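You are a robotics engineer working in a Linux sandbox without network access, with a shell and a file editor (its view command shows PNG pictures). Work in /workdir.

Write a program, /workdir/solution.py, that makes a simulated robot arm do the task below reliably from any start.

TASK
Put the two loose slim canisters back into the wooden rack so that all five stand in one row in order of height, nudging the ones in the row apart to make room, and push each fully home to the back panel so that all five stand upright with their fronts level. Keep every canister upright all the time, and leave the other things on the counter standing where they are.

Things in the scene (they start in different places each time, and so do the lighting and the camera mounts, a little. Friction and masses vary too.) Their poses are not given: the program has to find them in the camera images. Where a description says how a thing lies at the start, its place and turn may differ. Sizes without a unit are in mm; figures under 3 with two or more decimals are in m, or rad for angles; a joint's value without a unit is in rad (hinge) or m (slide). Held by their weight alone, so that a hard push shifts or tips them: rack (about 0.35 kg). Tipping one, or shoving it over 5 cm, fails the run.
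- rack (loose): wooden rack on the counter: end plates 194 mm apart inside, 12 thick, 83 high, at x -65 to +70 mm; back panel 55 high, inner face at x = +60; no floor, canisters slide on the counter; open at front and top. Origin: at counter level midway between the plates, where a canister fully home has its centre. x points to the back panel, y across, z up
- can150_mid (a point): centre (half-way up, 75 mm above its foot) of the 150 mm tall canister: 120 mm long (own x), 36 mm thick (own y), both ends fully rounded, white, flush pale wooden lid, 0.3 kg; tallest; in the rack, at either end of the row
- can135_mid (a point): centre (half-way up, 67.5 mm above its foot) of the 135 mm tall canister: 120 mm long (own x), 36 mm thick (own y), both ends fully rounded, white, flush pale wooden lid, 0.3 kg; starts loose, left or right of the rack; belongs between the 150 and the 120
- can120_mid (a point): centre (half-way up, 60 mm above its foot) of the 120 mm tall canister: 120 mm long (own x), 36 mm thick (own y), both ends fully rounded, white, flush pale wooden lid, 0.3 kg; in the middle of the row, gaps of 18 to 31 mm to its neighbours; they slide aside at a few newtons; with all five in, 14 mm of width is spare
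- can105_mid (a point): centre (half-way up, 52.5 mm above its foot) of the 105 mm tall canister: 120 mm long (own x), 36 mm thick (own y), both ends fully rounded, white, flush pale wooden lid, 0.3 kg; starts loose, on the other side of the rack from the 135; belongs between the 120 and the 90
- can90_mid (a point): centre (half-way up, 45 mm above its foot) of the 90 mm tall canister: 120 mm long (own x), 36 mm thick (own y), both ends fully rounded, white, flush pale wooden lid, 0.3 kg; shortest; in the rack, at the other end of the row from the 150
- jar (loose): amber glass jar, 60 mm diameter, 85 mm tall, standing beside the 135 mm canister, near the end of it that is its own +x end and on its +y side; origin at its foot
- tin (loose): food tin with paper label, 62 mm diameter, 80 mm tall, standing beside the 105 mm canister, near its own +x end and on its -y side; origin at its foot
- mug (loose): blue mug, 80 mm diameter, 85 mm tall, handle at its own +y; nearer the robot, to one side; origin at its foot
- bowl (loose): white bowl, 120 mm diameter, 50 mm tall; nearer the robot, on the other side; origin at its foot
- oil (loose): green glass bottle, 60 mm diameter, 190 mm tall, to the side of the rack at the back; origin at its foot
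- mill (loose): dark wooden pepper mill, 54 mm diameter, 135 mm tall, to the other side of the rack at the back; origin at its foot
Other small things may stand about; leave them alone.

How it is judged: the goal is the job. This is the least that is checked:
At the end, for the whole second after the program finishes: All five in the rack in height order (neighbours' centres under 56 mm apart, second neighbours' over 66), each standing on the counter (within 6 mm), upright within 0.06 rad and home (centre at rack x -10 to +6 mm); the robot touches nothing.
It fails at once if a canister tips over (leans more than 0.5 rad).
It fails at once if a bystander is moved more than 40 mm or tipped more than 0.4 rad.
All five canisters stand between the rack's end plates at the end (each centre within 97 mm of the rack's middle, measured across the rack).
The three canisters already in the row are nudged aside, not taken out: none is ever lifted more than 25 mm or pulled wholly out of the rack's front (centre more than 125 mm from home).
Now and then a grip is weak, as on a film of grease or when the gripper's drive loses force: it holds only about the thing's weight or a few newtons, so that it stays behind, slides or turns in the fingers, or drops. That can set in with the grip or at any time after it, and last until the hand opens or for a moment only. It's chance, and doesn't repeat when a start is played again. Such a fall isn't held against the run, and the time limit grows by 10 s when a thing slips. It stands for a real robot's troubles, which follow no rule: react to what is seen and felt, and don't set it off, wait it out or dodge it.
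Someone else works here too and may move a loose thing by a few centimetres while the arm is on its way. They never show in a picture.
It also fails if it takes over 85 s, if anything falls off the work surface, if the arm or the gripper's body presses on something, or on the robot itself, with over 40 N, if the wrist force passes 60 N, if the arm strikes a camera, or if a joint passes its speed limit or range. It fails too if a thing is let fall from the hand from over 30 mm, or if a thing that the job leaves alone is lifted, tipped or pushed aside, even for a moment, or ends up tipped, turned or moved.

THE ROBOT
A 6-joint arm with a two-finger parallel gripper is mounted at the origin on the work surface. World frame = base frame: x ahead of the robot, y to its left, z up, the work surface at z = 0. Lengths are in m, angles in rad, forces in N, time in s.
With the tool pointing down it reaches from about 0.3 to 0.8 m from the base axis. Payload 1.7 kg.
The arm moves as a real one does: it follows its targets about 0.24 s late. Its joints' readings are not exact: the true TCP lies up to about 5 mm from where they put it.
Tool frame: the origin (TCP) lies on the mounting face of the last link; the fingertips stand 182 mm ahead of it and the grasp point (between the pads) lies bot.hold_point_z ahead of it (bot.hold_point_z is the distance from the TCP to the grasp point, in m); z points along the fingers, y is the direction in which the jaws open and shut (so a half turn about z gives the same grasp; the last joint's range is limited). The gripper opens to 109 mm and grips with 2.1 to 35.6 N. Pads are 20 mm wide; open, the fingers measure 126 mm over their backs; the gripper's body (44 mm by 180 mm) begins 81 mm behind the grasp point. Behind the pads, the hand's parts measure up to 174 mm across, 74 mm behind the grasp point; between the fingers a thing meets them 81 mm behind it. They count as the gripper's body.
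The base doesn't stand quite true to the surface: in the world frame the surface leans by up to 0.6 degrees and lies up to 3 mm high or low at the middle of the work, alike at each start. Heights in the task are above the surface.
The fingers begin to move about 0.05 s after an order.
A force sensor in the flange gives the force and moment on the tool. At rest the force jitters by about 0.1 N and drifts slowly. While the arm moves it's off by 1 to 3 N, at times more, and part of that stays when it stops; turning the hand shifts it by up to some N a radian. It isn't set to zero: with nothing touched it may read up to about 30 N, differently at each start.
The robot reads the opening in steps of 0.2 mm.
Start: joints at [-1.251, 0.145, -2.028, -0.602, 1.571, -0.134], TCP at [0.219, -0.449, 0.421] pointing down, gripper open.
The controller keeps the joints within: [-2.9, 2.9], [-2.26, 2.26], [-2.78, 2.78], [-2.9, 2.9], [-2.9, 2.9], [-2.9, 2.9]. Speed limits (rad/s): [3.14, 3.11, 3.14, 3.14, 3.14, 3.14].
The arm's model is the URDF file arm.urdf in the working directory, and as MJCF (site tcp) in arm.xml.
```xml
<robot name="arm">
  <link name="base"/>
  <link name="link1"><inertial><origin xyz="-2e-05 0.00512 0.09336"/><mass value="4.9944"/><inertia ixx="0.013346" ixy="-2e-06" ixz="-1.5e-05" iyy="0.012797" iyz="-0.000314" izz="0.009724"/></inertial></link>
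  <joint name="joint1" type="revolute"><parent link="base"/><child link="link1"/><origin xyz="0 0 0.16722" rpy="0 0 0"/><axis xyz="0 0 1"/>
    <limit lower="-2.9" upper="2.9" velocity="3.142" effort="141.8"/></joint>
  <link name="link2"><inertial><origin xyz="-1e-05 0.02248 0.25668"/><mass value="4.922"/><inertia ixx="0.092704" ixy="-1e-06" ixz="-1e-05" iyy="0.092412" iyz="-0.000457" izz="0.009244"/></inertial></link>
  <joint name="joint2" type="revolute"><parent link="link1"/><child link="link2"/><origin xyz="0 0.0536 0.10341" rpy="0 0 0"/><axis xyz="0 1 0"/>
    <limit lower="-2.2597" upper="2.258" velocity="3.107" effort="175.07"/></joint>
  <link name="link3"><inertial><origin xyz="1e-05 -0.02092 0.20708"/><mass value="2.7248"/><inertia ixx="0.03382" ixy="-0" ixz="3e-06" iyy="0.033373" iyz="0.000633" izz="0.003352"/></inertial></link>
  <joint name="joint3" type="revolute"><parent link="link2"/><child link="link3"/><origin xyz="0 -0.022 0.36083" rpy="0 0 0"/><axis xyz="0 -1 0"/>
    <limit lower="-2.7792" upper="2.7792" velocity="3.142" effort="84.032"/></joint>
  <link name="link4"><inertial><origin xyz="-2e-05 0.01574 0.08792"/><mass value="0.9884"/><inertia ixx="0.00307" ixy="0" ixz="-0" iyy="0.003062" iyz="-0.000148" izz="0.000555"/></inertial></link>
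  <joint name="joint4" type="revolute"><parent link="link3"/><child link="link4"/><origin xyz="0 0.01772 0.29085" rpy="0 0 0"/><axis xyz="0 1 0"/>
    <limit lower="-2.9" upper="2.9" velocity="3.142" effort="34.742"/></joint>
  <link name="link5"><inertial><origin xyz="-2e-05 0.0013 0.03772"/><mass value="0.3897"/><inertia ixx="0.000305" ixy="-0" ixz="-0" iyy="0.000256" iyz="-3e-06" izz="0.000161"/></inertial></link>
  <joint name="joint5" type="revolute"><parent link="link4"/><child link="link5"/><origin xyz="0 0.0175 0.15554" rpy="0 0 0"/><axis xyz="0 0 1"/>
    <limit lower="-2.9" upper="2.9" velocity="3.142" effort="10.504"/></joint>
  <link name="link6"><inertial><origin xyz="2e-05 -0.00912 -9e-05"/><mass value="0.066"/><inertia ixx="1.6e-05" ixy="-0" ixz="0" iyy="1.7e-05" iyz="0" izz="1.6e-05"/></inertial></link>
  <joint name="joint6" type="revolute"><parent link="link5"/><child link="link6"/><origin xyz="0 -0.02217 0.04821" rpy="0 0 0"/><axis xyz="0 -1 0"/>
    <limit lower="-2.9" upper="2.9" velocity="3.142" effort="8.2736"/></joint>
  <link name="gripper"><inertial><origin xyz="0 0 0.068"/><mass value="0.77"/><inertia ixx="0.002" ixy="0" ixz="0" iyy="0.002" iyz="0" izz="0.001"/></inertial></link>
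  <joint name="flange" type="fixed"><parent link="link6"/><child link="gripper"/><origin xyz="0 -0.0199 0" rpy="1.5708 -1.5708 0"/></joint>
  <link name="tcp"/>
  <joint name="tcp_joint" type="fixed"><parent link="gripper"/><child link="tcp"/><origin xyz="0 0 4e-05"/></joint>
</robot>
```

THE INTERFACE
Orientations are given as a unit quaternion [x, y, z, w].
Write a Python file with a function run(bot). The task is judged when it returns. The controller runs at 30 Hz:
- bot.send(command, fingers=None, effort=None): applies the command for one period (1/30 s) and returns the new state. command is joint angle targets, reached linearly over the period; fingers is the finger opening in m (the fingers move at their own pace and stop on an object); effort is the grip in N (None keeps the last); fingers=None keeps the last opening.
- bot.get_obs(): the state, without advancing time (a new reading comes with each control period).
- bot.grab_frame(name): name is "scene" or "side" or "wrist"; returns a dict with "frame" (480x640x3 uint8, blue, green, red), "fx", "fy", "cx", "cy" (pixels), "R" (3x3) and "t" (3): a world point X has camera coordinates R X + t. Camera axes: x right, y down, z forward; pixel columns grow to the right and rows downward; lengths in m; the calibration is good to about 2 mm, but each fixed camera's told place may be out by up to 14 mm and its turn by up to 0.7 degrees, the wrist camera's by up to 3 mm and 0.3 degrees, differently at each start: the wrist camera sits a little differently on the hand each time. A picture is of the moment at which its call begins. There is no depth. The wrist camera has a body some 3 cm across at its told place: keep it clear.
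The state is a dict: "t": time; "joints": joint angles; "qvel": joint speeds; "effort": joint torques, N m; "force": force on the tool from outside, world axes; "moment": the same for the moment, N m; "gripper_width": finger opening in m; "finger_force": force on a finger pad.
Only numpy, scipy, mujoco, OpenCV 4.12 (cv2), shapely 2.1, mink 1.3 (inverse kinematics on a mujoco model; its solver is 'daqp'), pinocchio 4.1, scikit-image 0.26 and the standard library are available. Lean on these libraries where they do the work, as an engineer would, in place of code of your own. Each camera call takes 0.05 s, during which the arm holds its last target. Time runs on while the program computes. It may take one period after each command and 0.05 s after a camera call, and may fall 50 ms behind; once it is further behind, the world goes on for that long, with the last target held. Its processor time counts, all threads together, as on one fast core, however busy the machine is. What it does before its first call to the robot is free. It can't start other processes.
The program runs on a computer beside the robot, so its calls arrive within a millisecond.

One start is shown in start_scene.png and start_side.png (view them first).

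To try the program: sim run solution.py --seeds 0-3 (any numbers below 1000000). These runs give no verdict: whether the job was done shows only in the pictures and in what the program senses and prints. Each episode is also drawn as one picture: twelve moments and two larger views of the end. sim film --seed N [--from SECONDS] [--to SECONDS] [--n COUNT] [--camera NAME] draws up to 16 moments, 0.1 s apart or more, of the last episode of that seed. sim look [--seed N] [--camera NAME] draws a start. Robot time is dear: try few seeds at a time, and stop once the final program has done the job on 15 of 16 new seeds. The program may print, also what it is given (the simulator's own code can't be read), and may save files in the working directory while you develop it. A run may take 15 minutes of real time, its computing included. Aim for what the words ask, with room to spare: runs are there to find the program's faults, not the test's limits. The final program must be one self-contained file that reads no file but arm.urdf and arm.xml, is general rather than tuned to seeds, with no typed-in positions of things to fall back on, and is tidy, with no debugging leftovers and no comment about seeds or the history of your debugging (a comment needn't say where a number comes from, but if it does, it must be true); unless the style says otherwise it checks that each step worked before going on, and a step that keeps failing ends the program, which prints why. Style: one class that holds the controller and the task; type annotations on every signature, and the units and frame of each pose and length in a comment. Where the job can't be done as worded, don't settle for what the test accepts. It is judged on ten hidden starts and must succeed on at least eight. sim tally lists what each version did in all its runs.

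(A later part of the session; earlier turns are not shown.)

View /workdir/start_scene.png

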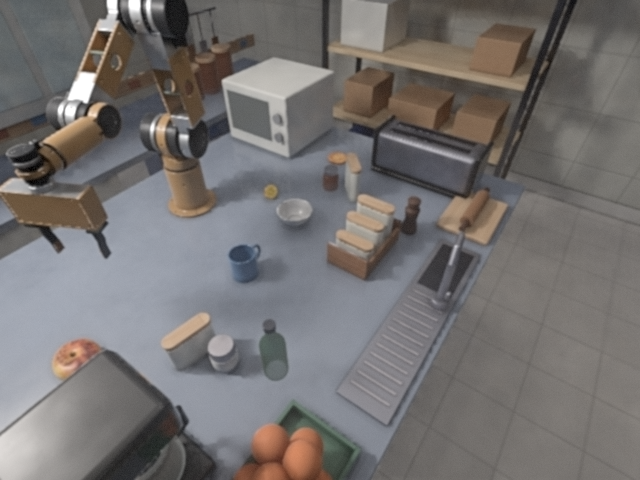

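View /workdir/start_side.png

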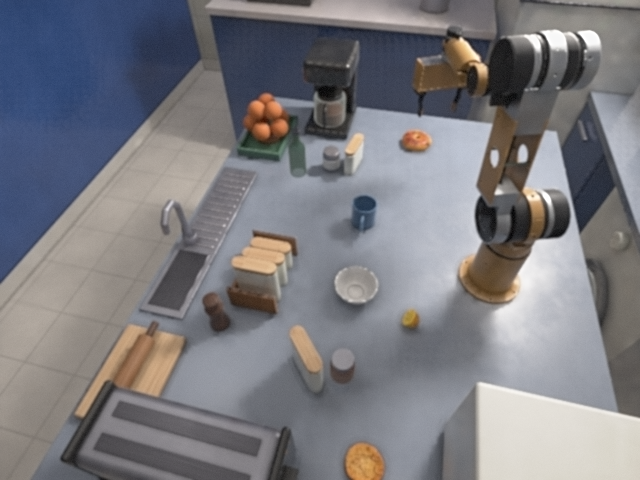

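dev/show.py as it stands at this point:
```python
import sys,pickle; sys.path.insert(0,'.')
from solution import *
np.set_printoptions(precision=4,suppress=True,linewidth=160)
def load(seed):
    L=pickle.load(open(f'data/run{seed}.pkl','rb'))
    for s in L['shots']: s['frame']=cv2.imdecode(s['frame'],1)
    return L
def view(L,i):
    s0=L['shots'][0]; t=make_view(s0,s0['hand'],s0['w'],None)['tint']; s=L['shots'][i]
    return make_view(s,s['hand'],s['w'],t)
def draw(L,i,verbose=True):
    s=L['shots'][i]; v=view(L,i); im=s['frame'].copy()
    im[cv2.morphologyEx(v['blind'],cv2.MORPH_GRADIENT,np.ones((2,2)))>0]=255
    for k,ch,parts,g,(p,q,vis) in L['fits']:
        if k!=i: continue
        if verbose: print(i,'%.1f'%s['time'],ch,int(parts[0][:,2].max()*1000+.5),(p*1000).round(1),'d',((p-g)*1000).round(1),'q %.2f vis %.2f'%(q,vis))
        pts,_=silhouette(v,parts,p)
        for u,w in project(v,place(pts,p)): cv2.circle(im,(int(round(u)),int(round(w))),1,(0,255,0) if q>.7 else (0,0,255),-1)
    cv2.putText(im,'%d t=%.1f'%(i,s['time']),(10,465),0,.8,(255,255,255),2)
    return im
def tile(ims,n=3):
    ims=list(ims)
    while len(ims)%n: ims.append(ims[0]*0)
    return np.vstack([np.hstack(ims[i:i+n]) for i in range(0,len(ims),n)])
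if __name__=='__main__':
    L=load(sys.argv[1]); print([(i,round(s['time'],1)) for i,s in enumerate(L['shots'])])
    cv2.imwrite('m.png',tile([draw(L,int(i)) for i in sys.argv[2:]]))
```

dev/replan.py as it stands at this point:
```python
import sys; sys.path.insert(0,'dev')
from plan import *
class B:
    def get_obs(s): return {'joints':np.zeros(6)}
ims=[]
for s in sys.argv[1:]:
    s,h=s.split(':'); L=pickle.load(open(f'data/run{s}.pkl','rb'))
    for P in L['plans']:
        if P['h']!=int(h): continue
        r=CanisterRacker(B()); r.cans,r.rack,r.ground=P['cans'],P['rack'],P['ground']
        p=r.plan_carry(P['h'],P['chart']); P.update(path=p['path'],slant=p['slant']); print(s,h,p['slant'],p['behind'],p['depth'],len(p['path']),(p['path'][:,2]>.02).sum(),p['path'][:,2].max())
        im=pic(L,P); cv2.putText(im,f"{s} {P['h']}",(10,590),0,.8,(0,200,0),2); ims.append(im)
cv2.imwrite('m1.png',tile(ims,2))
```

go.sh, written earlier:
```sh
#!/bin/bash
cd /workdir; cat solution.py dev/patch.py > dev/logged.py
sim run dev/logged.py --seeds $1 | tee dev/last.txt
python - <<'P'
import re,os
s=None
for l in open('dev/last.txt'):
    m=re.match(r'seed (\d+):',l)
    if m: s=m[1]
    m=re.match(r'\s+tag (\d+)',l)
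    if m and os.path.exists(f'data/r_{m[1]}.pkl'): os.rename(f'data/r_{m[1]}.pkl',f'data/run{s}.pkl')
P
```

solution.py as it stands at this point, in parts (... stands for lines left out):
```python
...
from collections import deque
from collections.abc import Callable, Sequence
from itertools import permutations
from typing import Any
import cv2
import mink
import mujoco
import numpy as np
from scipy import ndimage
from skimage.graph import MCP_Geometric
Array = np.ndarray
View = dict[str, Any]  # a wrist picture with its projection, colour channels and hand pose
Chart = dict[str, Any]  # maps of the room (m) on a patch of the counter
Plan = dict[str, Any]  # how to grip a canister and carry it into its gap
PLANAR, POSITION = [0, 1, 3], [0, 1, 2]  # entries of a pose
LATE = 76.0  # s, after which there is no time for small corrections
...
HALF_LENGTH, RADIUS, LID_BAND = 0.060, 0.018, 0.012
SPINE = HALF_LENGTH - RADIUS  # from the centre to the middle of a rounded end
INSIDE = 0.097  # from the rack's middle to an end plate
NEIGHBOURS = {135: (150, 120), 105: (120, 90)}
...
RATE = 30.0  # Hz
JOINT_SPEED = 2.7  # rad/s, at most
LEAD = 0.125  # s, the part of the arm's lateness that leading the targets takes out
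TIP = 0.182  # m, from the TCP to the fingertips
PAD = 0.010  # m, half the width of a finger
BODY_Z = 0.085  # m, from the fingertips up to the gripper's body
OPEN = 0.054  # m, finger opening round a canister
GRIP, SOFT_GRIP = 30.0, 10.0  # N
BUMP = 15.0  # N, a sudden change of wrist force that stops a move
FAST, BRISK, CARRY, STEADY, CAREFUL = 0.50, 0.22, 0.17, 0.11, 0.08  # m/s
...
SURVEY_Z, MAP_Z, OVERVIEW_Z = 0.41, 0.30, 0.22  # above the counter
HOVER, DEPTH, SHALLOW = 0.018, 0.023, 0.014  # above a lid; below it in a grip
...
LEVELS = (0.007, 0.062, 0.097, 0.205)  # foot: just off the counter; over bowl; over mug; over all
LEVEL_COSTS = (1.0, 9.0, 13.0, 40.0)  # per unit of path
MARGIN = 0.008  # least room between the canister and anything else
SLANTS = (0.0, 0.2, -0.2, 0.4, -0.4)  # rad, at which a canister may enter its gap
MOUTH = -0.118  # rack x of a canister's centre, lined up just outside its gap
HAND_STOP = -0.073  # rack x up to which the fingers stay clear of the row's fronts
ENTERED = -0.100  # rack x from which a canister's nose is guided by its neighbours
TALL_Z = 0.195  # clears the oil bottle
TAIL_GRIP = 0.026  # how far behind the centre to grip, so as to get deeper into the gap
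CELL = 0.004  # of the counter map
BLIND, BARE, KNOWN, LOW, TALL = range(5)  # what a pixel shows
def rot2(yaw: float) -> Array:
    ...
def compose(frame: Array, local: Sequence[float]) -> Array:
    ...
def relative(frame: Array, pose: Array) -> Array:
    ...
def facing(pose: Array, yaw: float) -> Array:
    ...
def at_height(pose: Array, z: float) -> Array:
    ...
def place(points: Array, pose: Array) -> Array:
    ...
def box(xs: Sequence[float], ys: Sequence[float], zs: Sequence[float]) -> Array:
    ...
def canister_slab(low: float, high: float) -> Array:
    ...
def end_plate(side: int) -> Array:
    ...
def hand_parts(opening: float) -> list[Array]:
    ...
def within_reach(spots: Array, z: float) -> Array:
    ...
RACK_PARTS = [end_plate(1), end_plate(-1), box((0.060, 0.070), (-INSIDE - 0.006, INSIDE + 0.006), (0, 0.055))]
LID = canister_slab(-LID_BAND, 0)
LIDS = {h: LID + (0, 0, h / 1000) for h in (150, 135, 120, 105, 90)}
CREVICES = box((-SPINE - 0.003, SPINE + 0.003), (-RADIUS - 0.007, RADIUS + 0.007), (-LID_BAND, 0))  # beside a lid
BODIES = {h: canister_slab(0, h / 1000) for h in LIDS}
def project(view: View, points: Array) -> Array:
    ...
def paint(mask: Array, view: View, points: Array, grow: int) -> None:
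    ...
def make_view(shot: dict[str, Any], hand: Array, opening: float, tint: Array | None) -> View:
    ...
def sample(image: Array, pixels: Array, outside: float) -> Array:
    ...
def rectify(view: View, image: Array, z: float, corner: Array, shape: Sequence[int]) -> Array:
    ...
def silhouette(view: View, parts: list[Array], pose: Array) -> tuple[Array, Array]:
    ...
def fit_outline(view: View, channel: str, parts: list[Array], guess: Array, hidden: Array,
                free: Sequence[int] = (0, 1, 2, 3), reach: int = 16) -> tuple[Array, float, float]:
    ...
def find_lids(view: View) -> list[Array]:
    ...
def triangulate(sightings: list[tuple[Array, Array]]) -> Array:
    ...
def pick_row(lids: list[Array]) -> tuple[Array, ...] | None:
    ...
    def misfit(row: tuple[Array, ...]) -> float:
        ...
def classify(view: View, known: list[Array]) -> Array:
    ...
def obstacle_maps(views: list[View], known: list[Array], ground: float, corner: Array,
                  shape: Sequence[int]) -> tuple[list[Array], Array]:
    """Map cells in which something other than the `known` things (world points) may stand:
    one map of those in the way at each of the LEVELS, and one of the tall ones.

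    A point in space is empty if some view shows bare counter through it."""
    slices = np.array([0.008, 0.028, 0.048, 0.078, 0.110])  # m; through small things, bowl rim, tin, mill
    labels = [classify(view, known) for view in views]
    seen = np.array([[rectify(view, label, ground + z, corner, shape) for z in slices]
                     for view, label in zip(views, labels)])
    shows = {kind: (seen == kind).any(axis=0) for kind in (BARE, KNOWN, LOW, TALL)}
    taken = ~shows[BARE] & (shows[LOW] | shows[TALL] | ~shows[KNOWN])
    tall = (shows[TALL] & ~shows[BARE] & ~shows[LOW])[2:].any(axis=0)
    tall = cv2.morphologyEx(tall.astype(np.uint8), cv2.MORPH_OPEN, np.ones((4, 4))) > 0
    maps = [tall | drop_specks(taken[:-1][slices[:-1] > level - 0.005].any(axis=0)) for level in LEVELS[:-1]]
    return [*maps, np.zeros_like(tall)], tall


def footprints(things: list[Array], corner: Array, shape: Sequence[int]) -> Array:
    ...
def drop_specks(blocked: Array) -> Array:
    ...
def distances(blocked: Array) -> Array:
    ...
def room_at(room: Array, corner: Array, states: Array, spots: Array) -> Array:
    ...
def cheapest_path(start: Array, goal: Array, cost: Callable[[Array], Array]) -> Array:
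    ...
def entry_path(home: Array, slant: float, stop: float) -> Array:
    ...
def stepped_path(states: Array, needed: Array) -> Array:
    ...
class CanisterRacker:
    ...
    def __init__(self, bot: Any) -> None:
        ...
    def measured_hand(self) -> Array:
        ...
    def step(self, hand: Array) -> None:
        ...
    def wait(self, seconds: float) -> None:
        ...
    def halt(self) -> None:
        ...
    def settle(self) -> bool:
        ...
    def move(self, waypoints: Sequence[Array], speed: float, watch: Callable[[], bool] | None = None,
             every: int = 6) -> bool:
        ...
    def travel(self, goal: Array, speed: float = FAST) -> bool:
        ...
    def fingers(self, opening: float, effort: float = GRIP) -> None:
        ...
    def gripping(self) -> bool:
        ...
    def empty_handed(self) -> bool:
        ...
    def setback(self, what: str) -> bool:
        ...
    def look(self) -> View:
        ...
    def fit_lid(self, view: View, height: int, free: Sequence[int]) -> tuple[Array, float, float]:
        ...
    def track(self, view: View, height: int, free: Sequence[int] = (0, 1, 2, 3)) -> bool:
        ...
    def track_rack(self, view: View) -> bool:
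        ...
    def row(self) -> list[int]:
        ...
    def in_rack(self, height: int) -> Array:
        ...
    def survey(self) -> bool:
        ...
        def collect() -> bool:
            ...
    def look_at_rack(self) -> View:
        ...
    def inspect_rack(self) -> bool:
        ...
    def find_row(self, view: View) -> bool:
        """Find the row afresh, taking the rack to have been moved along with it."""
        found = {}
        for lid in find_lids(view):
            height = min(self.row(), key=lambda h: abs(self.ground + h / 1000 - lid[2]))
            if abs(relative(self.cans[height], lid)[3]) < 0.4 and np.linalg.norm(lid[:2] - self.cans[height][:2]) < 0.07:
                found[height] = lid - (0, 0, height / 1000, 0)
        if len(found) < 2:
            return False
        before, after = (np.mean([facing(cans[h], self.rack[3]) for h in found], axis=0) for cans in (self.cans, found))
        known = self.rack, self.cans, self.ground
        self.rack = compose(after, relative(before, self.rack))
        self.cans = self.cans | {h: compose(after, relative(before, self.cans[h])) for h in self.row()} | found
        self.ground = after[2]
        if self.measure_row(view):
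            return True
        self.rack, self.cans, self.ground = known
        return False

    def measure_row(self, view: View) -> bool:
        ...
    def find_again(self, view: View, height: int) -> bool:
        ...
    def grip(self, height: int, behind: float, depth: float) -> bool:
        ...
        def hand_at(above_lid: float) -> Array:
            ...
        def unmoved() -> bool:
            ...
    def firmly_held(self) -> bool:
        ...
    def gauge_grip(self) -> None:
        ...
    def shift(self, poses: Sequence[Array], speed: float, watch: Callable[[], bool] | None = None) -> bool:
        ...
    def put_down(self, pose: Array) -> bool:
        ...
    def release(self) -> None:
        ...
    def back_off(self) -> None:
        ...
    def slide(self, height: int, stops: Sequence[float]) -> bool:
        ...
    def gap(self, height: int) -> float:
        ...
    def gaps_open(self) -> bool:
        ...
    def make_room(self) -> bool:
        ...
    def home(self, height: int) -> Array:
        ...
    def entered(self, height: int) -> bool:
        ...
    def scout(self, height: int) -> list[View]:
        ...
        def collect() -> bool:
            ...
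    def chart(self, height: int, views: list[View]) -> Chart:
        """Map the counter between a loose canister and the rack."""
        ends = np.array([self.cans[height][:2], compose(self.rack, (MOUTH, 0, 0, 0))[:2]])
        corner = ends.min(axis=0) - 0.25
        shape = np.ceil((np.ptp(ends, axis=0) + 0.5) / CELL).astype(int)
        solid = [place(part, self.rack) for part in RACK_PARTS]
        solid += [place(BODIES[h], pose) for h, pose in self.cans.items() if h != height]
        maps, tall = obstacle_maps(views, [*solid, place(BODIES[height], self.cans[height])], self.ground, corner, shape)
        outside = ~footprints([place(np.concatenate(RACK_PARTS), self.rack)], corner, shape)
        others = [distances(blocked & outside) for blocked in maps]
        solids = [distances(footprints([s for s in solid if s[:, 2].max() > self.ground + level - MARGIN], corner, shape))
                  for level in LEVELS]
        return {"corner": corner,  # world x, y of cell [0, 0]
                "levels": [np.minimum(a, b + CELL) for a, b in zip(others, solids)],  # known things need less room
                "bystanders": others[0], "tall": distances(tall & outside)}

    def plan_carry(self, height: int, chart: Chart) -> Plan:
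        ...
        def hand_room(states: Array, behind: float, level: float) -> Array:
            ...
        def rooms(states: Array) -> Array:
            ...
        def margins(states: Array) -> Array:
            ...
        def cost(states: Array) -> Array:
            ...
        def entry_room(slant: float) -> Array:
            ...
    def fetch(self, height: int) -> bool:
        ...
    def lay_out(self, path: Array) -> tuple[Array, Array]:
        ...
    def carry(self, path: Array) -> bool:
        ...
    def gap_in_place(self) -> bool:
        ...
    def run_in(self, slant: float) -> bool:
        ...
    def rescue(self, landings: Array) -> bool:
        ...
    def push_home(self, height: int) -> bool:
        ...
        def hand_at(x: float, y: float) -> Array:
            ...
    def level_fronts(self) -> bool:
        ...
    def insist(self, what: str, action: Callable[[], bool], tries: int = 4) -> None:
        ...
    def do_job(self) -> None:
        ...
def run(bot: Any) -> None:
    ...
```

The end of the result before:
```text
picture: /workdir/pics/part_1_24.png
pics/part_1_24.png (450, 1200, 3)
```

```bash
cd /workdir && for s in 8 11 14 15 16 17 18 19 20 21 22 23 24 9 10 12; do sim film --seed $s --from 0 --to 17 --n 2 --camera side; done > /tmp/films.txt; python - <<'EOF'
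import cv2,numpy as np
ims=[]
for l in open('/tmp/films.txt'):
    im=cv2.imread(l.split()[-1]); a,b=im[:,:600],im[:,600:]
    o=np.dstack([cv2.cvtColor(a,6),cv2.cvtColor(b,6),cv2.cvtColor(b,6)])[100:450,100:550].copy()
    cv2.putText(o,l.split('_')[-1][:-5],(5,25),0,.8,(0,255,0),2); ims.append(o)
cv2.imwrite('m.png',np.vstack([np.hstack(ims[i:i+4]) for i in range(0,16,4)]))
EOF
```

View /workdir/m.png

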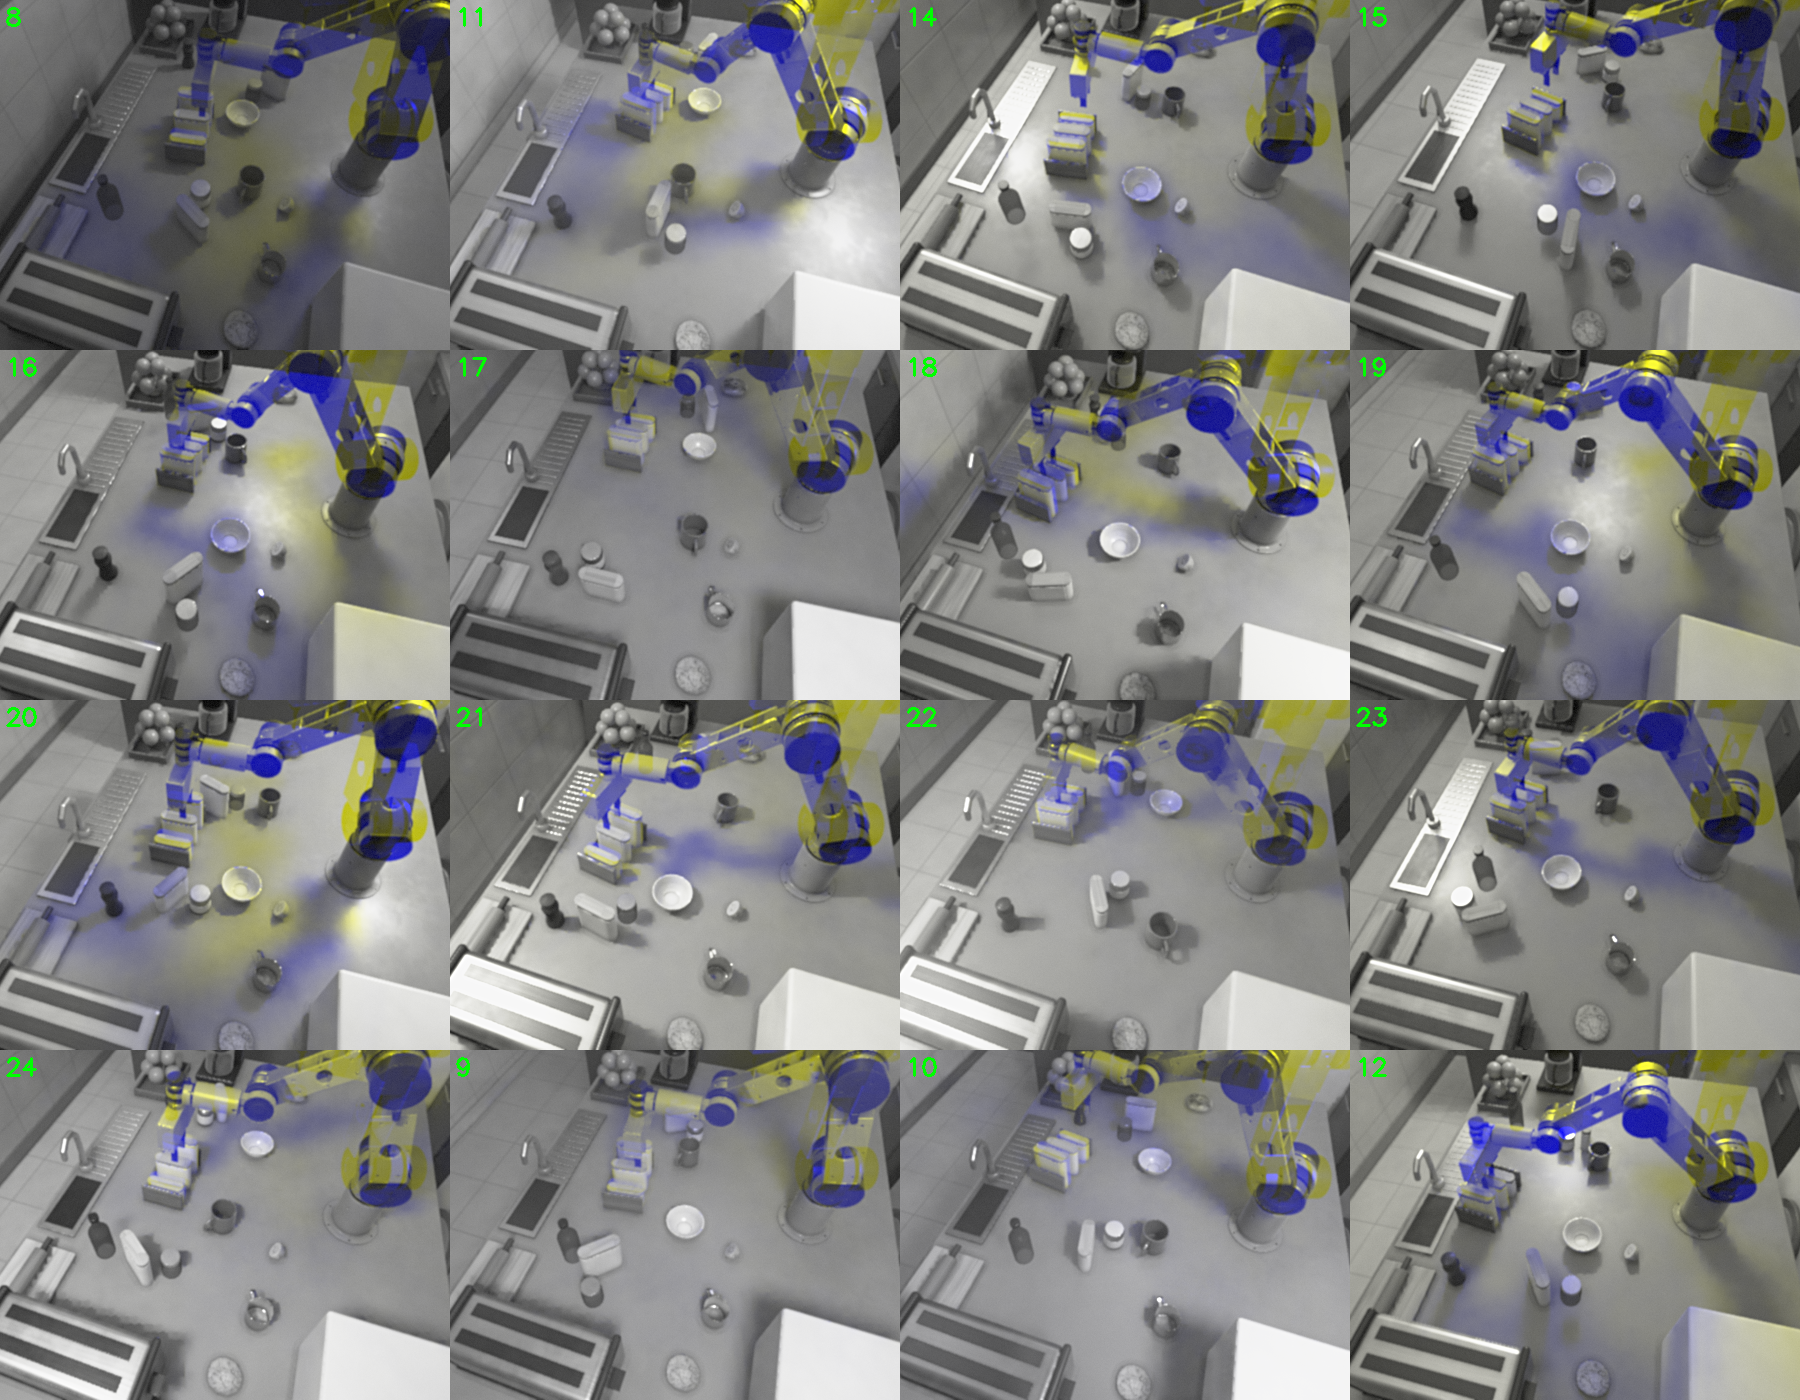

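```bash
cd /workdir && cat > dev/rowwatch.py <<'EOF'
import sys,time; sys.path.insert(0,'dev')
from show import *
class B:
    def get_obs(s): return {'joints':np.zeros(6)}
cv2.setNumThreads(1)
for seed in sys.argv[1:]:
    L=load(seed); r=CanisterRacker(B()); log=np.array(L['log']); out={}; T=[]
    for k,s in enumerate(L['shots']):
        held=int(log[max(np.searchsorted(log[:,0],s['time'])-1,0),16])
        if held not in (105,135): continue
        P=[P for P in L['plans'] if P['shot']<=k][-1]
        g=[f for f in L['fits'] if f[0]==k]
        if not g: continue
        r.cans=dict(P['cans']); r.rack=P['rack']; r.cans[held]=g[0][3]; v=view(L,k)
        d=np.linalg.norm(r.cans[held][:2]-P['home'][:2])
        if d>.3: continue
        res=[]
        for sh in ((0,0),(.02,.015),(0,.03)):
            keep=dict(r.cans),r.rack
            for h in (150,120,90): r.cans[h]=r.cans[h]+(*sh,0,0)
            r.rack=r.rack+(*sh,0,0)
            t=time.process_time()
            f=[(r.fit_lid(v,h,(0,1)),r.cans[h]) for h in (150,120,90)]; T.append(time.process_time()-t)
            f=[(q if np.linalg.norm((p-g)[:2])<.008 else 0) for (p,q,vis),g in f if vis>.3]
            res.append('%2d'%(max(f)*99) if f else '--'); r.cans,r.rack=keep
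        out.setdefault(held,[]).append('%d:'%(d*1e3)+'/'.join(res))
    for h in out: print(seed,h,' '.join(out[h][::2]))
print(np.mean(T))
EOF
python dev/rowwatch.py 8 11 14 15 16 17 18 19 20 21 22 23 24
```

```text
8 135 291:--/--/-- 255:--/--/-- 215:--/--/-- 160:--/--/-- 149:--/--/ 3 120:99/ 0/ 0 117:99/ 0/ 0 82:99/ 0/ 0 46:99/ 0/ 0 46:99/ 2/ 2 47:99/ 4/ 5
8 105 299:--/--/-- 276:--/--/-- 222:--/--/-- 165:63/33/27 138:57/30/26 122:65/41/36 138:58/36/47 152:65/21/ 2 149:--/--/-- 117:--/--/-- 117:--/--/-- 82:--/ 6/ 0 46:--/49/ 4
11 135 271:--/--/-- 208:--/--/-- 162:--/ 0/ 0 156:79/--/ 8 152:--/--/ 0 121:--/--/-- 117:94/--/-- 82:99/ 1/ 0 46:99/ 1/ 2
11 105 296:--/--/-- 297:--/--/-- 289:--/--/-- 279:--/--/-- 271:--/--/-- 262:--/--/-- 248:--/--/-- 223:--/--/-- 204:--/--/-- 183:--/--/-- 158:--/--/-- 131:99/--/-- 39:99/--/ 0 105:99/--/ 1 71:99/--/ 1
14 105 291:--/--/-- 248:--/--/-- 219:--/--/ 0 183:--/--/-- 164:--/--/-- 152:--/--/-- 119:--/--/-- 118:--/--/-- 82:99/ 2/ 0 46:99/ 1/ 0
14 135 278:--/--/-- 219:80/ 0/-- 174:--/--/-- 148:--/--/-- 135:--/--/-- 118:--/--/-- 117:--/--/-- 82:99/ 0/ 0 46:99/ 1/ 0
15 105 296:--/--/-- 236:--/--/-- 196:--/--/-- 159:93/--/-- 138:99/--/-- 134:--/--/-- 131:--/--/-- 117:--/--/-- 117:--/--/-- 82:99/ 1/ 0 46:99/ 1/ 0
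15 135 273:--/--/-- 227:--/--/-- 193:--/--/-- 173:--/--/-- 160:--/--/ 6 147:--/--/-- 117:--/--/-- 117:--/--/-- 82:99/ 2/ 0 46:99/ 1/ 0
16 105 193:95/--/-- 204:--/--/-- 243:--/--/-- 262:--/--/-- 260:--/--/-- 252:--/--/-- 252:--/--/-- 251:--/--/-- 264:--/--/-- 295:--/--/-- 263:--/--/-- 229:--/--/-- 185:--/--/-- 123:--/--/ 6 117:--/--/ 6 83:97/ 1/ 1 47:97/ 1/ 0
16 135 285:--/--/-- 221:--/--/-- 165:--/--/ 0 149:99/ 0/34 150:--/--/ 0 132:--/--/-- 38:--/--/ 0 105:--/--/ 0 60:97/13/ 1
17 135 286:--/--/-- 243:72/--/15 218:49/ 1/ 0 190:58/ 0/ 0 149:99/ 1/13 135:99/ 0/ 1 138:--/--/ 0 128:--/--/-- 39:99/--/ 0 105:99/ 0/ 0 60:99/ 1/ 1
17 105 283:--/--/-- 224:--/--/-- 174:--/--/-- 129:99/ 7/ 0 119:99/ 1/ 0 120:--/--/-- 38:--/--/-- 104:--/--/-- 80:--/--/-- 46:--/ 0/15
18 105 277:--/--/-- 211:--/--/-- 165:--/--/-- 139:--/--/-- 117:--/--/-- 117:--/--/-- 82:99/ 5/ 1 46:97/ 1/ 0
18 135 279:--/--/-- 242:93/ 0/-- 207:75/ 0/11 174:99/ 2/ 3 160:--/--/ 0 153:--/--/-- 135:--/--/-- 144:--/--/-- 116:--/--/-- 117:--/--/-- 82:99/ 2/ 0 46:99/ 1/ 0
19 105 293:--/--/-- 228:--/--/-- 171:--/--/-- 146:--/--/-- 140:--/--/-- 121:--/--/-- 39:--/--/-- 105:99/--/-- 60:94/ 1/ 0
19 135 289:--/--/-- 231:--/--/-- 186:--/--/-- 143:--/--/-- 38:--/--/ 0 105:--/--/ 0 60:99/ 1/ 0
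20 135 150:89/--/ 0 147:94/--/-- 143:99/--/-- 146:--/--/-- 122:99/--/ 0 117:99/--/ 5 82:99/ 1/ 0 46:99/ 2/ 5
20 105 197:--/--/ 0 181:--/--/ 0 143:59/48/37 141:50/43/ 0 145:--/--/-- 130:--/--/-- 39:--/--/-- 105:--/--/ 3 60:--/ 0/ 2
21 135 281:--/ 0/ 9 244:69/41/ 0 226:67/37/ 0 207:63/40/39 179:96/ 1/ 6 152:97/ 0/ 0 146:--/--/-- 125:--/--/-- 38:99/--/ 0 106:99/--/ 1 60:99/ 1/ 6
21 105 277:--/--/-- 231:--/--/-- 196:--/--/-- 168:--/--/-- 120:--/--/-- 38:--/--/-- 105:--/--/-- 79:--/--/ 2 46:--/ 1/ 3
22 135 284:87/--/-- 223:62/ 0/11 178:97/ 0/ 3 148:--/--/ 7 139:--/--/-- 38:99/--/-- 105:99/--/-- 60:99/16/ 6
22 105 277:--/--/-- 223:--/--/-- 181:--/--/-- 157:--/--/-- 132:--/--/-- 38:--/--/-- 105:--/--/-- 60:--/--/--
23 135 289:94/--/-- 278:87/--/-- 249:90/ 0/ 1 225:83/ 0/ 1 207:60/ 1/ 0 184:93/ 1/ 0 163:--/--/-- 129:--/--/-- 38:99/--/ 0 105:99/--/20 60:99/ 0/14
23 105 274:--/--/-- 216:--/--/-- 197:--/--/-- 182:--/--/-- 142:--/--/-- 39:--/--/ 0 105:--/--/-- 60:--/--/ 0
24 135 297:--/--/-- 249:--/--/67 239:--/--/ 0 219:89/ 0/ 7 161:99/ 2/76 127:99/ 0/17 133:99/ 2/ 0 134:99/--/ 0 119:99/--/ 0 117:99/--/ 2 82:99/ 1/ 0 46:99/ 1/ 5
24 105 275:--/--/-- 215:--/--/-- 182:--/--/-- 176:--/--/-- 168:--/--/-- 144:--/--/-- 39:--/--/-- 104:--/--/-- 60:--/ 2/ 3
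0.012575065853658689
```

```bash
cd /workdir && cat > dev/pert_ab.py <<'EOF'

_done=set()
def _shiftrow(s,d):
    old=s.rack; s.rack=old+d
    for h in s.row(): s.cans[h]=compose(s.rack,relative(old,s.cans[h]))
_sl=CanisterRacker.slide
def _slide(s,h,st):
    if 'b' not in _done: _done.add('b'); _shiftrow(s,np.array([.02,-.025,0,.08])); print('  FAKE rack move')
    return _sl(s,h,st)
CanisterRacker.slide=_slide
_ch2=CanisterRacker.chart
def _chart2(s,h,v):
    c=_ch2(s,h,v)
    if 'a' not in _done: _done.add('a'); s.cans[h]=s.cans[h]+(.025,-.02,0,.2); print('  FAKE can move')
    return c
CanisterRacker.chart=_chart2
EOF
cat > dev/pert_c.py <<'EOF'

_done=set()
def _shiftrow(s,d):
    old=s.rack; s.rack=old+d
    for h in s.row(): s.cans[h]=compose(s.rack,relative(old,s.cans[h]))
_ch2=CanisterRacker.chart
def _chart2(s,h,v):
    c=_ch2(s,h,v)
    if 'c' not in _done: _done.add('c'); _shiftrow(s,np.array([-.02,.025,0,.05])); print('  FAKE rack move')
    return c
CanisterRacker.chart=_chart2
EOF
cat solution.py dev/patch.py dev/pert_ab.py > dev/p1.py; cat solution.py dev/patch.py dev/pert_c.py > dev/p2.py; sim run dev/p1.py --seeds 20; sim run dev/p2.py --seeds 14; ls -t data | head -3
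```

```text
seed 20: ran (68.98 s, 1.24 s of it while the program computed)
  peaks (forces smoothed over 0.04 s; joint_speed as a share of its limit): {'wrist_N': 6.77, 'joint_speed': 0.4}
  printed:
    tag 69057
    5.5 s: done: find the canisters
      5.6 rack [580.7  -1.8   4.2   1.6] 150:(-2.5 -63.5 6) 120:(-1.2 -1.5 -5) 90:(-2.2 56.6 1) skew 0.0 reach 70.0
      FAKE rack move
    7.5 s: the 150 mm canister has been moved
      9.4 rack [580.6  -1.8   4.5   0.2] 150:(-2.1 -63.6 5) 120:(-1.1 -1.5 0) 90:(-2.1 56.6 4) skew 0.0 reach 70.0
      21.0 rack [580.7  -1.2   3.5   0.5] 150:(-0.4 -79.0 4) 120:(-1.5 -0.5 -2) 90:(-1.7 77.9 -14) skew 0.0 reach 70.0
    21.0 s: done: make room in the row
      21.1 rack [580.7  -1.2   3.5   0.8] 150:(-0.5 -79.0 4) 120:(-1.4 -0.5 -3) 90:(-1.7 78.0 -10) skew 0.0 reach 70.0
      FAKE can move
      23.4 plan 0.10s 135 n 19 levels [0.007] raised 0 0.0 0.026 0.023
    24.8 s: the 135 mm canister has been moved
      27.2 rack [580.6  -1.2   3.5   1. ] 150:(-0.4 -79.0 4) 120:(-1.4 -0.5 -5) 90:(-1.6 78.0 -11) skew 0.0 reach 70.0
      MOVED 135 [ -25.   20.    0. -200.]
      29.3 plan 0.09s 135 n 16 levels [0.007] raised 0 0.0 0.026 0.023
    37.3 s: done: fetch the 135 mm canister
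    42.3 s: done: push the 135 mm canister home
      46.4 plan 0.10s 105 n 23 levels [0.007] raised 0 0.0 0.026 0.023
    51.1 s: the canister is not where it should be
    53.3 s: the 105 mm canister had to be put down
      53.3 plan 0.09s 105 n 18 levels [0.007] raised 0 0.0 0.026 0.023
    60.9 s: done: fetch the 105 mm canister
    65.8 s: done: push the 105 mm canister home
      66.8 rack [580.7  -1.2   3.5  -1.2] 150:(-0.3 -79.2 3) 135:(0.1 -40.3 -30) 120:(-1.4 -0.4 -2) 105:(-0.0 38.7 -7) 90:(-1.8 77.9 -10) skew 0.3 reach 68.7
    66.8 s: done: level the fronts
    end 66.8
seed 20 drawn, picture: /workdir/pics/film_51_20.png
1 run
seed 14: ran (70.58 s, 2.03 s of it while the program computed)
  peaks (forces smoothed over 0.04 s; joint_speed as a share of its limit): {'wrist_N': 6.99, 'joint_speed': 0.58}
  printed:
    tag 40148
    5.8 s: done: find the canisters
      5.9 rack [601.3  81.4   3.2 150.3] 150:(-1.5 61.3 -2) 120:(-2.1 1.5 -2) 90:(-1.9 -58.0 -0) skew 0.0 reach 70.0
      18.4 rack [601.4  80.9   4.8 149.4] 150:(0.2 77.0 -1) 120:(1.1 -0.4 -0) 90:(-0.8 -78.1 1) skew -0.5 reach 70.0
    18.4 s: done: make room in the row
      18.4 rack [601.4  80.8   4.8 149.5] 150:(0.1 77.1 0) 120:(1.1 -0.3 -0) 90:(-0.7 -78.1 -1) skew -0.5 reach 70.0
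      FAKE rack move
      21.0 plan 0.09s 105 n 31 levels [0.007] raised 0 0.0 0.026 0.023
    28.1 s: the row has been moved
    30.5 s: the 105 mm canister had to be put down
      32.3 rack [601.8  80.    2.8 149.5] 150:(-0.1 79.1 -1) 120:(0.2 0.8 1) 90:(-1.6 -78.3 -4) skew -0.3 reach 70.0
      34.2 plan 0.06s 105 n 3 levels [0.097] raised 3 0.0 0.026 0.023
    42.5 s: done: fetch the 105 mm canister
    47.5 s: done: push the 105 mm canister home
      51.5 plan 0.16s 135 n 38 levels [0.007] raised 0 0.0 0.026 0.023
    60.8 s: done: fetch the 135 mm canister
    66.1 s: done: push the 135 mm canister home
      67.6 rack [602.4  80.7   2.8 148.2] 150:(-0.9 78.5 2) 135:(0.3 39.2 -15) 120:(-0.7 0.4 8) 105:(-0.4 -40.3 -22) 90:(-2.2 -78.2 -13) skew -0.4 reach 67.2
    67.6 s: done: level the fronts
    end 67.6
seed 14 drawn, picture: /workdir/pics/film_52_14.png
1 run
r_40148.pkl
r_69057.pkl
run24.pkl
```

```bash
cd /workdir && mv data/r_40148.pkl data/run914.pkl && rm data/r_*.pkl; python dev/replan.py 914:105
```

View /workdir/m1.png

```text
914 105 0.0 0.026 0.023 31 0 0.007
914 105 0.0 0.026 0.023 3 3 0.097
```

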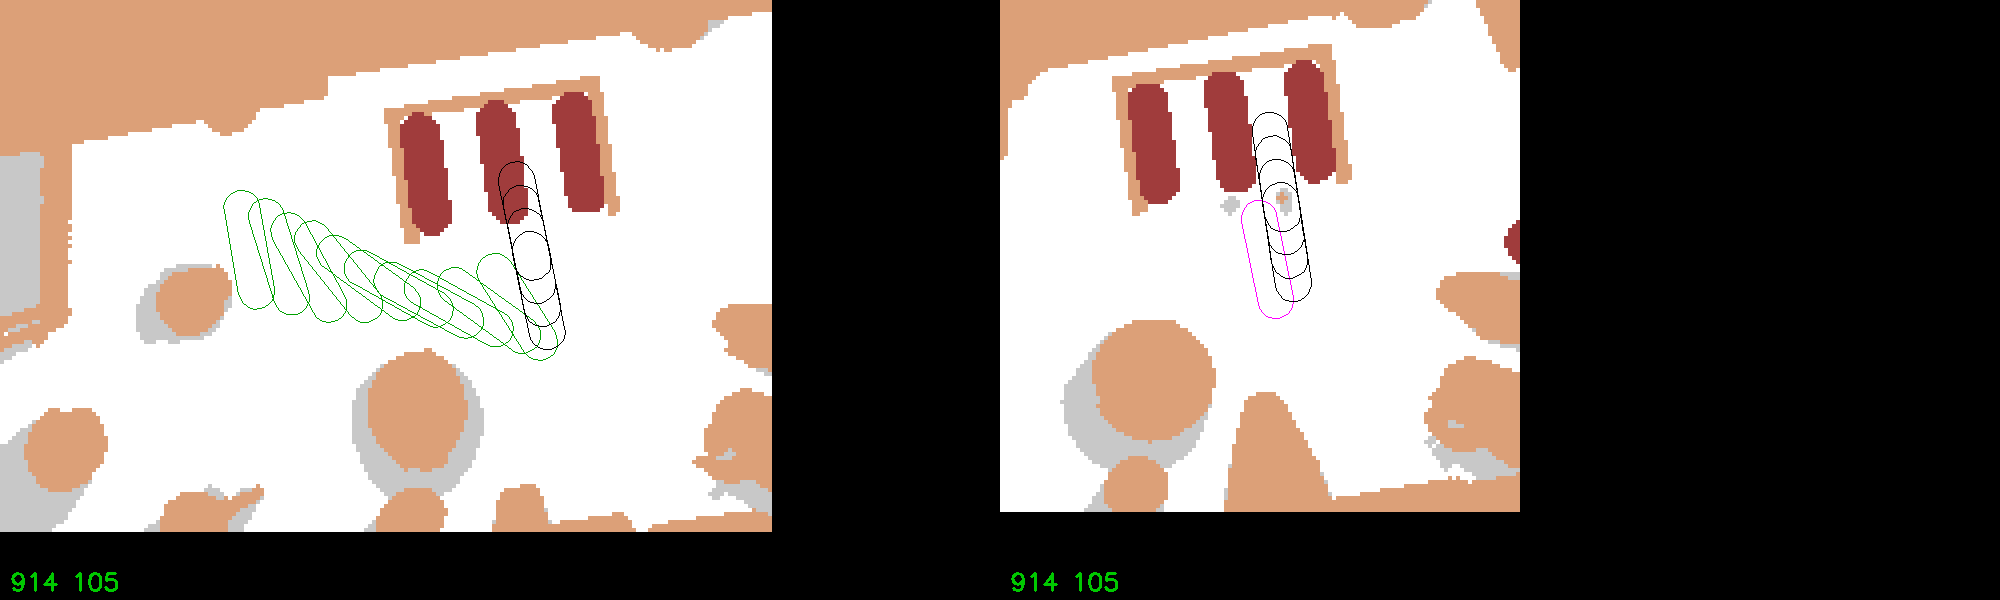

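```bash
cd /workdir && cat > /tmp/e10.py <<'EOF'
exec(open('dev/ed.py').read())
rep("maps = [tall | drop_specks(taken[:-1][slices[:-1] > level - 0.005].any(axis=0)) for level in LEVELS[:-1]]","maps = [tall | taken[:-1][slices[:-1] > level - 0.005].any(axis=0) for level in LEVELS[:-1]]")
rep("others = [distances(blocked & outside) for blocked in maps]","others = [distances(drop_specks(blocked & outside)) for blocked in maps]")
rep("""        self.ground = after[2]
""","""        if abs(after[2] - self.ground) > 0.003:  # less is within the error of one picture
            self.ground = after[2]
""")
save()
EOF
python /tmp/e10.py; dev/go.sh 8,16,25,26,27,28,29,30 | grep -v "drawn\|done: \(find\|push\|make\)\|printed\|tag"
```

```text
seed 8: ran (61.03 s, 1.97 s of it while the program computed)
  peaks (forces smoothed over 0.04 s; joint_speed as a share of its limit): {'wrist_N': 9.02, 'joint_speed': 0.5}
      5.8 rack [565.9  11.1   6.7 115.9] 150:(-2.3 -60.5 1) 120:(-2.1 -0.1 -10) 90:(0.1 59.2 0) skew 0.0 reach 70.0
      17.7 rack [566.2  10.8   3.2 114.2] 150:(0.2 -78.9 -1) 120:(-0.5 -0.1 -3) 90:(-2.3 78.0 -0) skew 1.1 reach 70.0
      17.8 rack [566.2  10.8   3.2 114. ] 150:(0.2 -78.9 -0) 120:(-0.5 -0.1 -3) 90:(-2.5 78.1 -5) skew 1.1 reach 70.0
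      20.2 plan 0.16s 135 n 44 levels [0.007, 0.062, 0.097] raised 31 0.0 0.026 0.023
    32.3 s: done: fetch the 135 mm canister
      41.7 plan 0.15s 105 n 46 levels [0.007] raised 0 0.0 0.026 0.023
    52.5 s: done: fetch the 105 mm canister
      58.4 rack [566.2  10.8   3.2 111.9] 150:(0.2 -79.0 2) 135:(-0.4 -41.2 -25) 120:(-0.6 -0.2 -5) 105:(0.0 38.0 -29) 90:(-2.7 77.7 -14) skew 1.1 reach 67.7
    58.4 s: done: level the fronts
    end 58.4
seed 16: ran (72.67 s, 2.17 s of it while the program computed)
  peaks (forces smoothed over 0.04 s; joint_speed as a share of its limit): {'wrist_N': 9.88, 'joint_speed': 0.4}
      6.2 rack [574.2 -86.8   4.1 -74.1] 150:(-1.1 58.6 1) 120:(-3.0 3.3 1) 90:(-3.2 -58.0 -2) skew 0.0 reach 70.0
      18.2 rack [573.8 -88.1   4.7 -72.3] 150:(0.6 77.6 0) 120:(1.1 0.2 3) 90:(-3.3 -77.7 2) skew 0.6 reach 70.0
      18.3 rack [573.8 -88.1   4.7 -72.3] 150:(0.5 77.5 1) 120:(0.8 0.2 2) 90:(-3.2 -77.7 1) skew 0.6 reach 70.0
      20.9 plan 0.18s 105 n 46 levels [0.007, 0.097] raised 18 -0.2 0.0 0.023
    27.8 s: the canister is not where it should be
    30.9 s: the 105 mm canister had to be put down
      30.9 plan 0.12s 105 n 21 levels [0.007, 0.097] raised 18 -0.2 0.0 0.023
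    39.9 s: done: fetch the 105 mm canister
      49.3 plan 0.12s 135 n 44 levels [0.007] raised 0 0.0 0.026 0.023
    59.5 s: done: fetch the 135 mm canister
      69.6 rack [573.8 -88.1   4.7 -72.6] 150:(0.3 77.4 1) 135:(-0.2 38.6 -39) 120:(0.9 -0.2 -4) 105:(-0.3 -39.7 -30) 90:(-1.2 -78.0 -7) skew 0.8 reach 67.8
    69.6 s: done: level the fronts
    end 69.6
seed 25: ran (64.3 s, 1.52 s of it while the program computed)
  peaks (forces smoothed over 0.04 s; joint_speed as a share of its limit): {'wrist_N': 4.55, 'joint_speed': 0.41}
      5.7 rack [608.8  19.7   3.8 -66.3] 150:(-2.5 -58.8 -2) 120:(-3.5 -2.9 -6) 90:(-4.0 57.5 1) skew 0.0 reach 70.0
      17.8 rack [609.5  19.9   5.2 -67.3] 150:(-0.4 -76.5 -4) 120:(0.6 0.5 -5) 90:(-4.2 78.1 -2) skew 2.0 reach 70.0
      17.9 rack [609.5  19.9   5.2 -66.9] 150:(-0.4 -76.5 -3) 120:(0.6 0.4 -8) 90:(-4.2 78.1 -1) skew 2.0 reach 70.0
      21.1 plan 0.17s 105 n 30 levels [0.007] raised 0 0.0 0.026 0.023
    30.5 s: done: fetch the 105 mm canister
      39.8 plan 0.11s 135 n 51 levels [0.007] raised 0 0.0 0.026 0.023
    51.4 s: done: fetch the 135 mm canister
      61.9 rack [609.6  19.9   5.2 -67.9] 150:(-0.3 -76.6 -2) 135:(0.2 -38.0 -16) 120:(0.8 0.7 -9) 105:(0.3 40.1 18) 90:(0.3 78.0 1) skew 2.2 reach 68.2
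    61.9 s: done: level the fronts
    end 61.9
seed 26: ran (66.39 s, 2.11 s of it while the program computed)
  peaks (forces smoothed over 0.04 s; joint_speed as a share of its limit): {'wrist_N': 7.79, 'joint_speed': 0.49}
      6.3 rack [598.1 -41.1   3.1  81.9] 150:(-0.9 61.5 -0) 120:(-1.6 -0.8 -2) 90:(-0.7 -59.2 -2) skew 0.0 reach 70.0
    9.3 s: the grip on the 150 mm canister is no good
      11.7 rack [598.  -41.    3.1  79.9] 150:(-1.1 61.9 -1) 120:(-1.4 -0.8 1) 90:(-0.5 -59.2 1) skew 0.0 reach 70.0
      23.6 rack [598.  -41.6   4.1  81.2] 150:(-0.5 77.9 -4) 120:(0.7 -0.1 -4) 90:(-0.8 -77.9 -4) skew 0.8 reach 70.0
      23.6 rack [598.  -41.6   4.1  79.9] 150:(-0.6 77.9 -3) 120:(0.5 -0.1 -2) 90:(-0.8 -77.9 -3) skew 0.8 reach 70.0
      MOVED 105 [-6. -5.  0. -3.]
      26.4 plan 0.15s 105 n 49 levels [0.007] raised 0 0.0 0.026 0.023
    36.6 s: done: fetch the 105 mm canister
      46.1 plan 0.17s 135 n 49 levels [0.007] raised 0 0.0 0.026 0.023
    57.1 s: done: fetch the 135 mm canister
      63.5 rack [598.1 -41.6   4.1  78.6] 150:(-0.8 77.9 -1) 135:(-0.2 38.1 -29) 120:(0.6 0.1 9) 105:(0.0 -39.3 -9) 90:(-0.7 -77.7 1) skew 0.8 reach 66.9
    63.5 s: done: level the fronts
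    end 63.5
seed 27: ran (63.21 s, 1.66 s of it while the program computed)
  peaks (forces smoothed over 0.04 s; joint_speed as a share of its limit): {'wrist_N': 6.73, 'joint_speed': 0.4}
      6.0 rack [671.1  11.6   1.6 -82.8] 150:(-0.7 62.7 0) 120:(-2.8 4.1 -2) 90:(-1.4 -56.7 -3) skew 0.0 reach 70.0
      18.2 rack [671.3   9.9   2.  -81.1] 150:(0.8 78.3 1) 120:(0.6 0.6 6) 90:(-2.1 -78.0 4) skew -1.5 reach 70.0
      18.2 rack [671.3   9.9   2.  -81.1] 150:(0.8 78.3 1) 120:(0.4 0.6 6) 90:(-2.1 -78.0 4) skew -1.5 reach 70.0
      20.9 plan 0.21s 105 n 38 levels [0.007] raised 0 0.0 0.026 0.023
    30.3 s: done: fetch the 105 mm canister
      40.2 plan 0.13s 135 n 41 levels [0.007] raised 0 0.0 0.026 0.023
    49.9 s: done: fetch the 135 mm canister
      60.6 rack [672.4   9.8   2.  -82. ] 150:(-0.4 78.3 5) 135:(-0.1 39.2 7) 120:(-0.7 0.2 -9) 105:(-0.5 -39.2 -13) 90:(-0.3 -78.1 -5) skew -1.5 reach 68.9
    60.6 s: done: level the fronts
    end 60.6
seed 28: ran (74.23 s, 2.0 s of it while the program computed)
  peaks (forces smoothed over 0.04 s; joint_speed as a share of its limit): {'wrist_N': 5.31, 'joint_speed': 0.4}
      6.4 rack [ 654.     6.3    0.4 -213.4] 150:(-4.2 61.1 2) 120:(-3.1 3.7 -2) 90:(-2.4 -61.7 -4) skew 0.0 reach 70.0
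    9.8 s: the grip has weakened
      12.5 rack [ 653.9    6.5    1.3 -213.2] 150:(-3.9 61.5 -4) 120:(-2.7 3.3 -2) 90:(-2.0 -61.8 -3) skew 1.9 reach 70.0
      24.5 rack [ 654.4    5.2    3.4 -211.5] 150:(-3.6 77.4 21) 120:(0.5 -0.2 0) 90:(-0.8 -77.9 -2) skew 1.4 reach 70.0
      24.6 rack [ 654.4    5.2    3.4 -211.4] 150:(-3.4 77.4 20) 120:(0.3 -0.2 1) 90:(-0.9 -77.9 -2) skew 1.4 reach 70.0
      27.4 plan 0.16s 135 n 24 levels [0.007] raised 0 0.0 0.026 0.023
    31.4 s: the canister is not where it should be
    33.2 s: the 135 mm canister had to be put down
      MOVED 135 [-1. -7.  0.  2.]
      33.2 plan 0.15s 135 n 24 levels [0.007] raised 0 0.0 0.026 0.023
    41.4 s: done: fetch the 135 mm canister
      51.1 plan 0.16s 105 n 41 levels [0.007] raised 0 0.0 0.026 0.023
    61.2 s: done: fetch the 105 mm canister
      71.6 rack [ 654.9    5.3    3.4 -215.3] 150:(-0.3 77.2 15) 135:(-0.2 38.7 41) 120:(-0.0 -1.0 -5) 105:(0.6 -40.3 14) 90:(-1.0 -77.8 7) skew 1.8 reach 70.9
    71.6 s: done: level the fronts
    end 71.6
seed 29: ran (29.08 s, 1.02 s of it while the program computed)
  peaks (forces smoothed over 0.04 s; joint_speed as a share of its limit): {'wrist_N': 1.47, 'joint_speed': 0.4}
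      6.4 rack [ 642.1  -96.4    4.2 -105.6] 150:(-2.8 58.6 -5) 120:(-3.4 -0.1 -3) 90:(-1.2 -56.8 -1) skew 0.0 reach 70.0
    9.3 s: the grip on the 150 mm canister is no good
      12.0 rack [ 642.   -96.3    4.2 -105.5] 150:(-2.6 58.4 -7) 120:(-3.3 -0.1 -4) 90:(-1.1 -56.8 -2) skew 0.0 reach 70.0
    14.9 s: the grip on the 150 mm canister is no good
      17.5 rack [ 642.   -96.3    4.2 -105.8] 150:(-2.7 58.2 -6) 120:(-3.3 -0.1 -4) 90:(-1.1 -56.8 -1) skew 0.0 reach 70.0
    20.5 s: the grip on the 150 mm canister is no good
      23.1 rack [ 642.   -96.3    4.2 -105.5] 150:(-2.7 58.0 -7) 120:(-3.4 -0.1 -4) 90:(-1.2 -56.9 -2) skew 0.0 reach 70.0
    26.1 s: the grip on the 150 mm canister is no good
    Stopped: could not make room in the row in 4 tries
    end 27.3
seed 30: ran (62.76 s, 1.52 s of it while the program computed)
  peaks (forces smoothed over 0.04 s; joint_speed as a share of its limit): {'wrist_N': 4.34, 'joint_speed': 0.4}
      6.2 rack [664.5 -54.1   2.2  30.9] 150:(-0.9 -61.6 5) 120:(-2.0 -0.3 1) 90:(-0.9 61.5 0) skew 0.0 reach 70.0
      18.3 rack [664.4 -53.9   3.9  29.8] 150:(0.2 -76.7 2) 120:(1.3 0.7 -8) 90:(-0.9 78.2 -4) skew 0.1 reach 70.0
      18.3 rack [664.4 -53.9   3.9  29.9] 150:(0.2 -76.8 2) 120:(1.2 0.7 -7) 90:(-0.9 78.2 -4) skew 0.1 reach 70.0
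      20.9 plan 0.14s 105 n 29 levels [0.007] raised 0 0.0 0.026 0.023
    24.4 s: the canister has stayed behind
    26.4 s: the 105 mm canister had to be put down
      26.4 plan 0.13s 105 n 29 levels [0.007] raised 0 0.0 0.026 0.023
    34.7 s: the grip has weakened
    35.3 s: done: fetch the 105 mm canister
      44.6 plan 0.13s 135 n 43 levels [0.007] raised 0 0.0 0.026 0.023
    53.7 s: done: fetch the 135 mm canister
      60.5 rack [664.4 -53.9   3.9  29.9] 150:(0.5 -76.5 -4) 135:(-0.2 -38.7 -45) 120:(1.3 0.4 -17) 105:(0.4 38.9 -36) 90:(-0.9 78.6 -4) skew 0.1 reach 68.4
    60.5 s: done: level the fronts
    end 60.5
8 run
```

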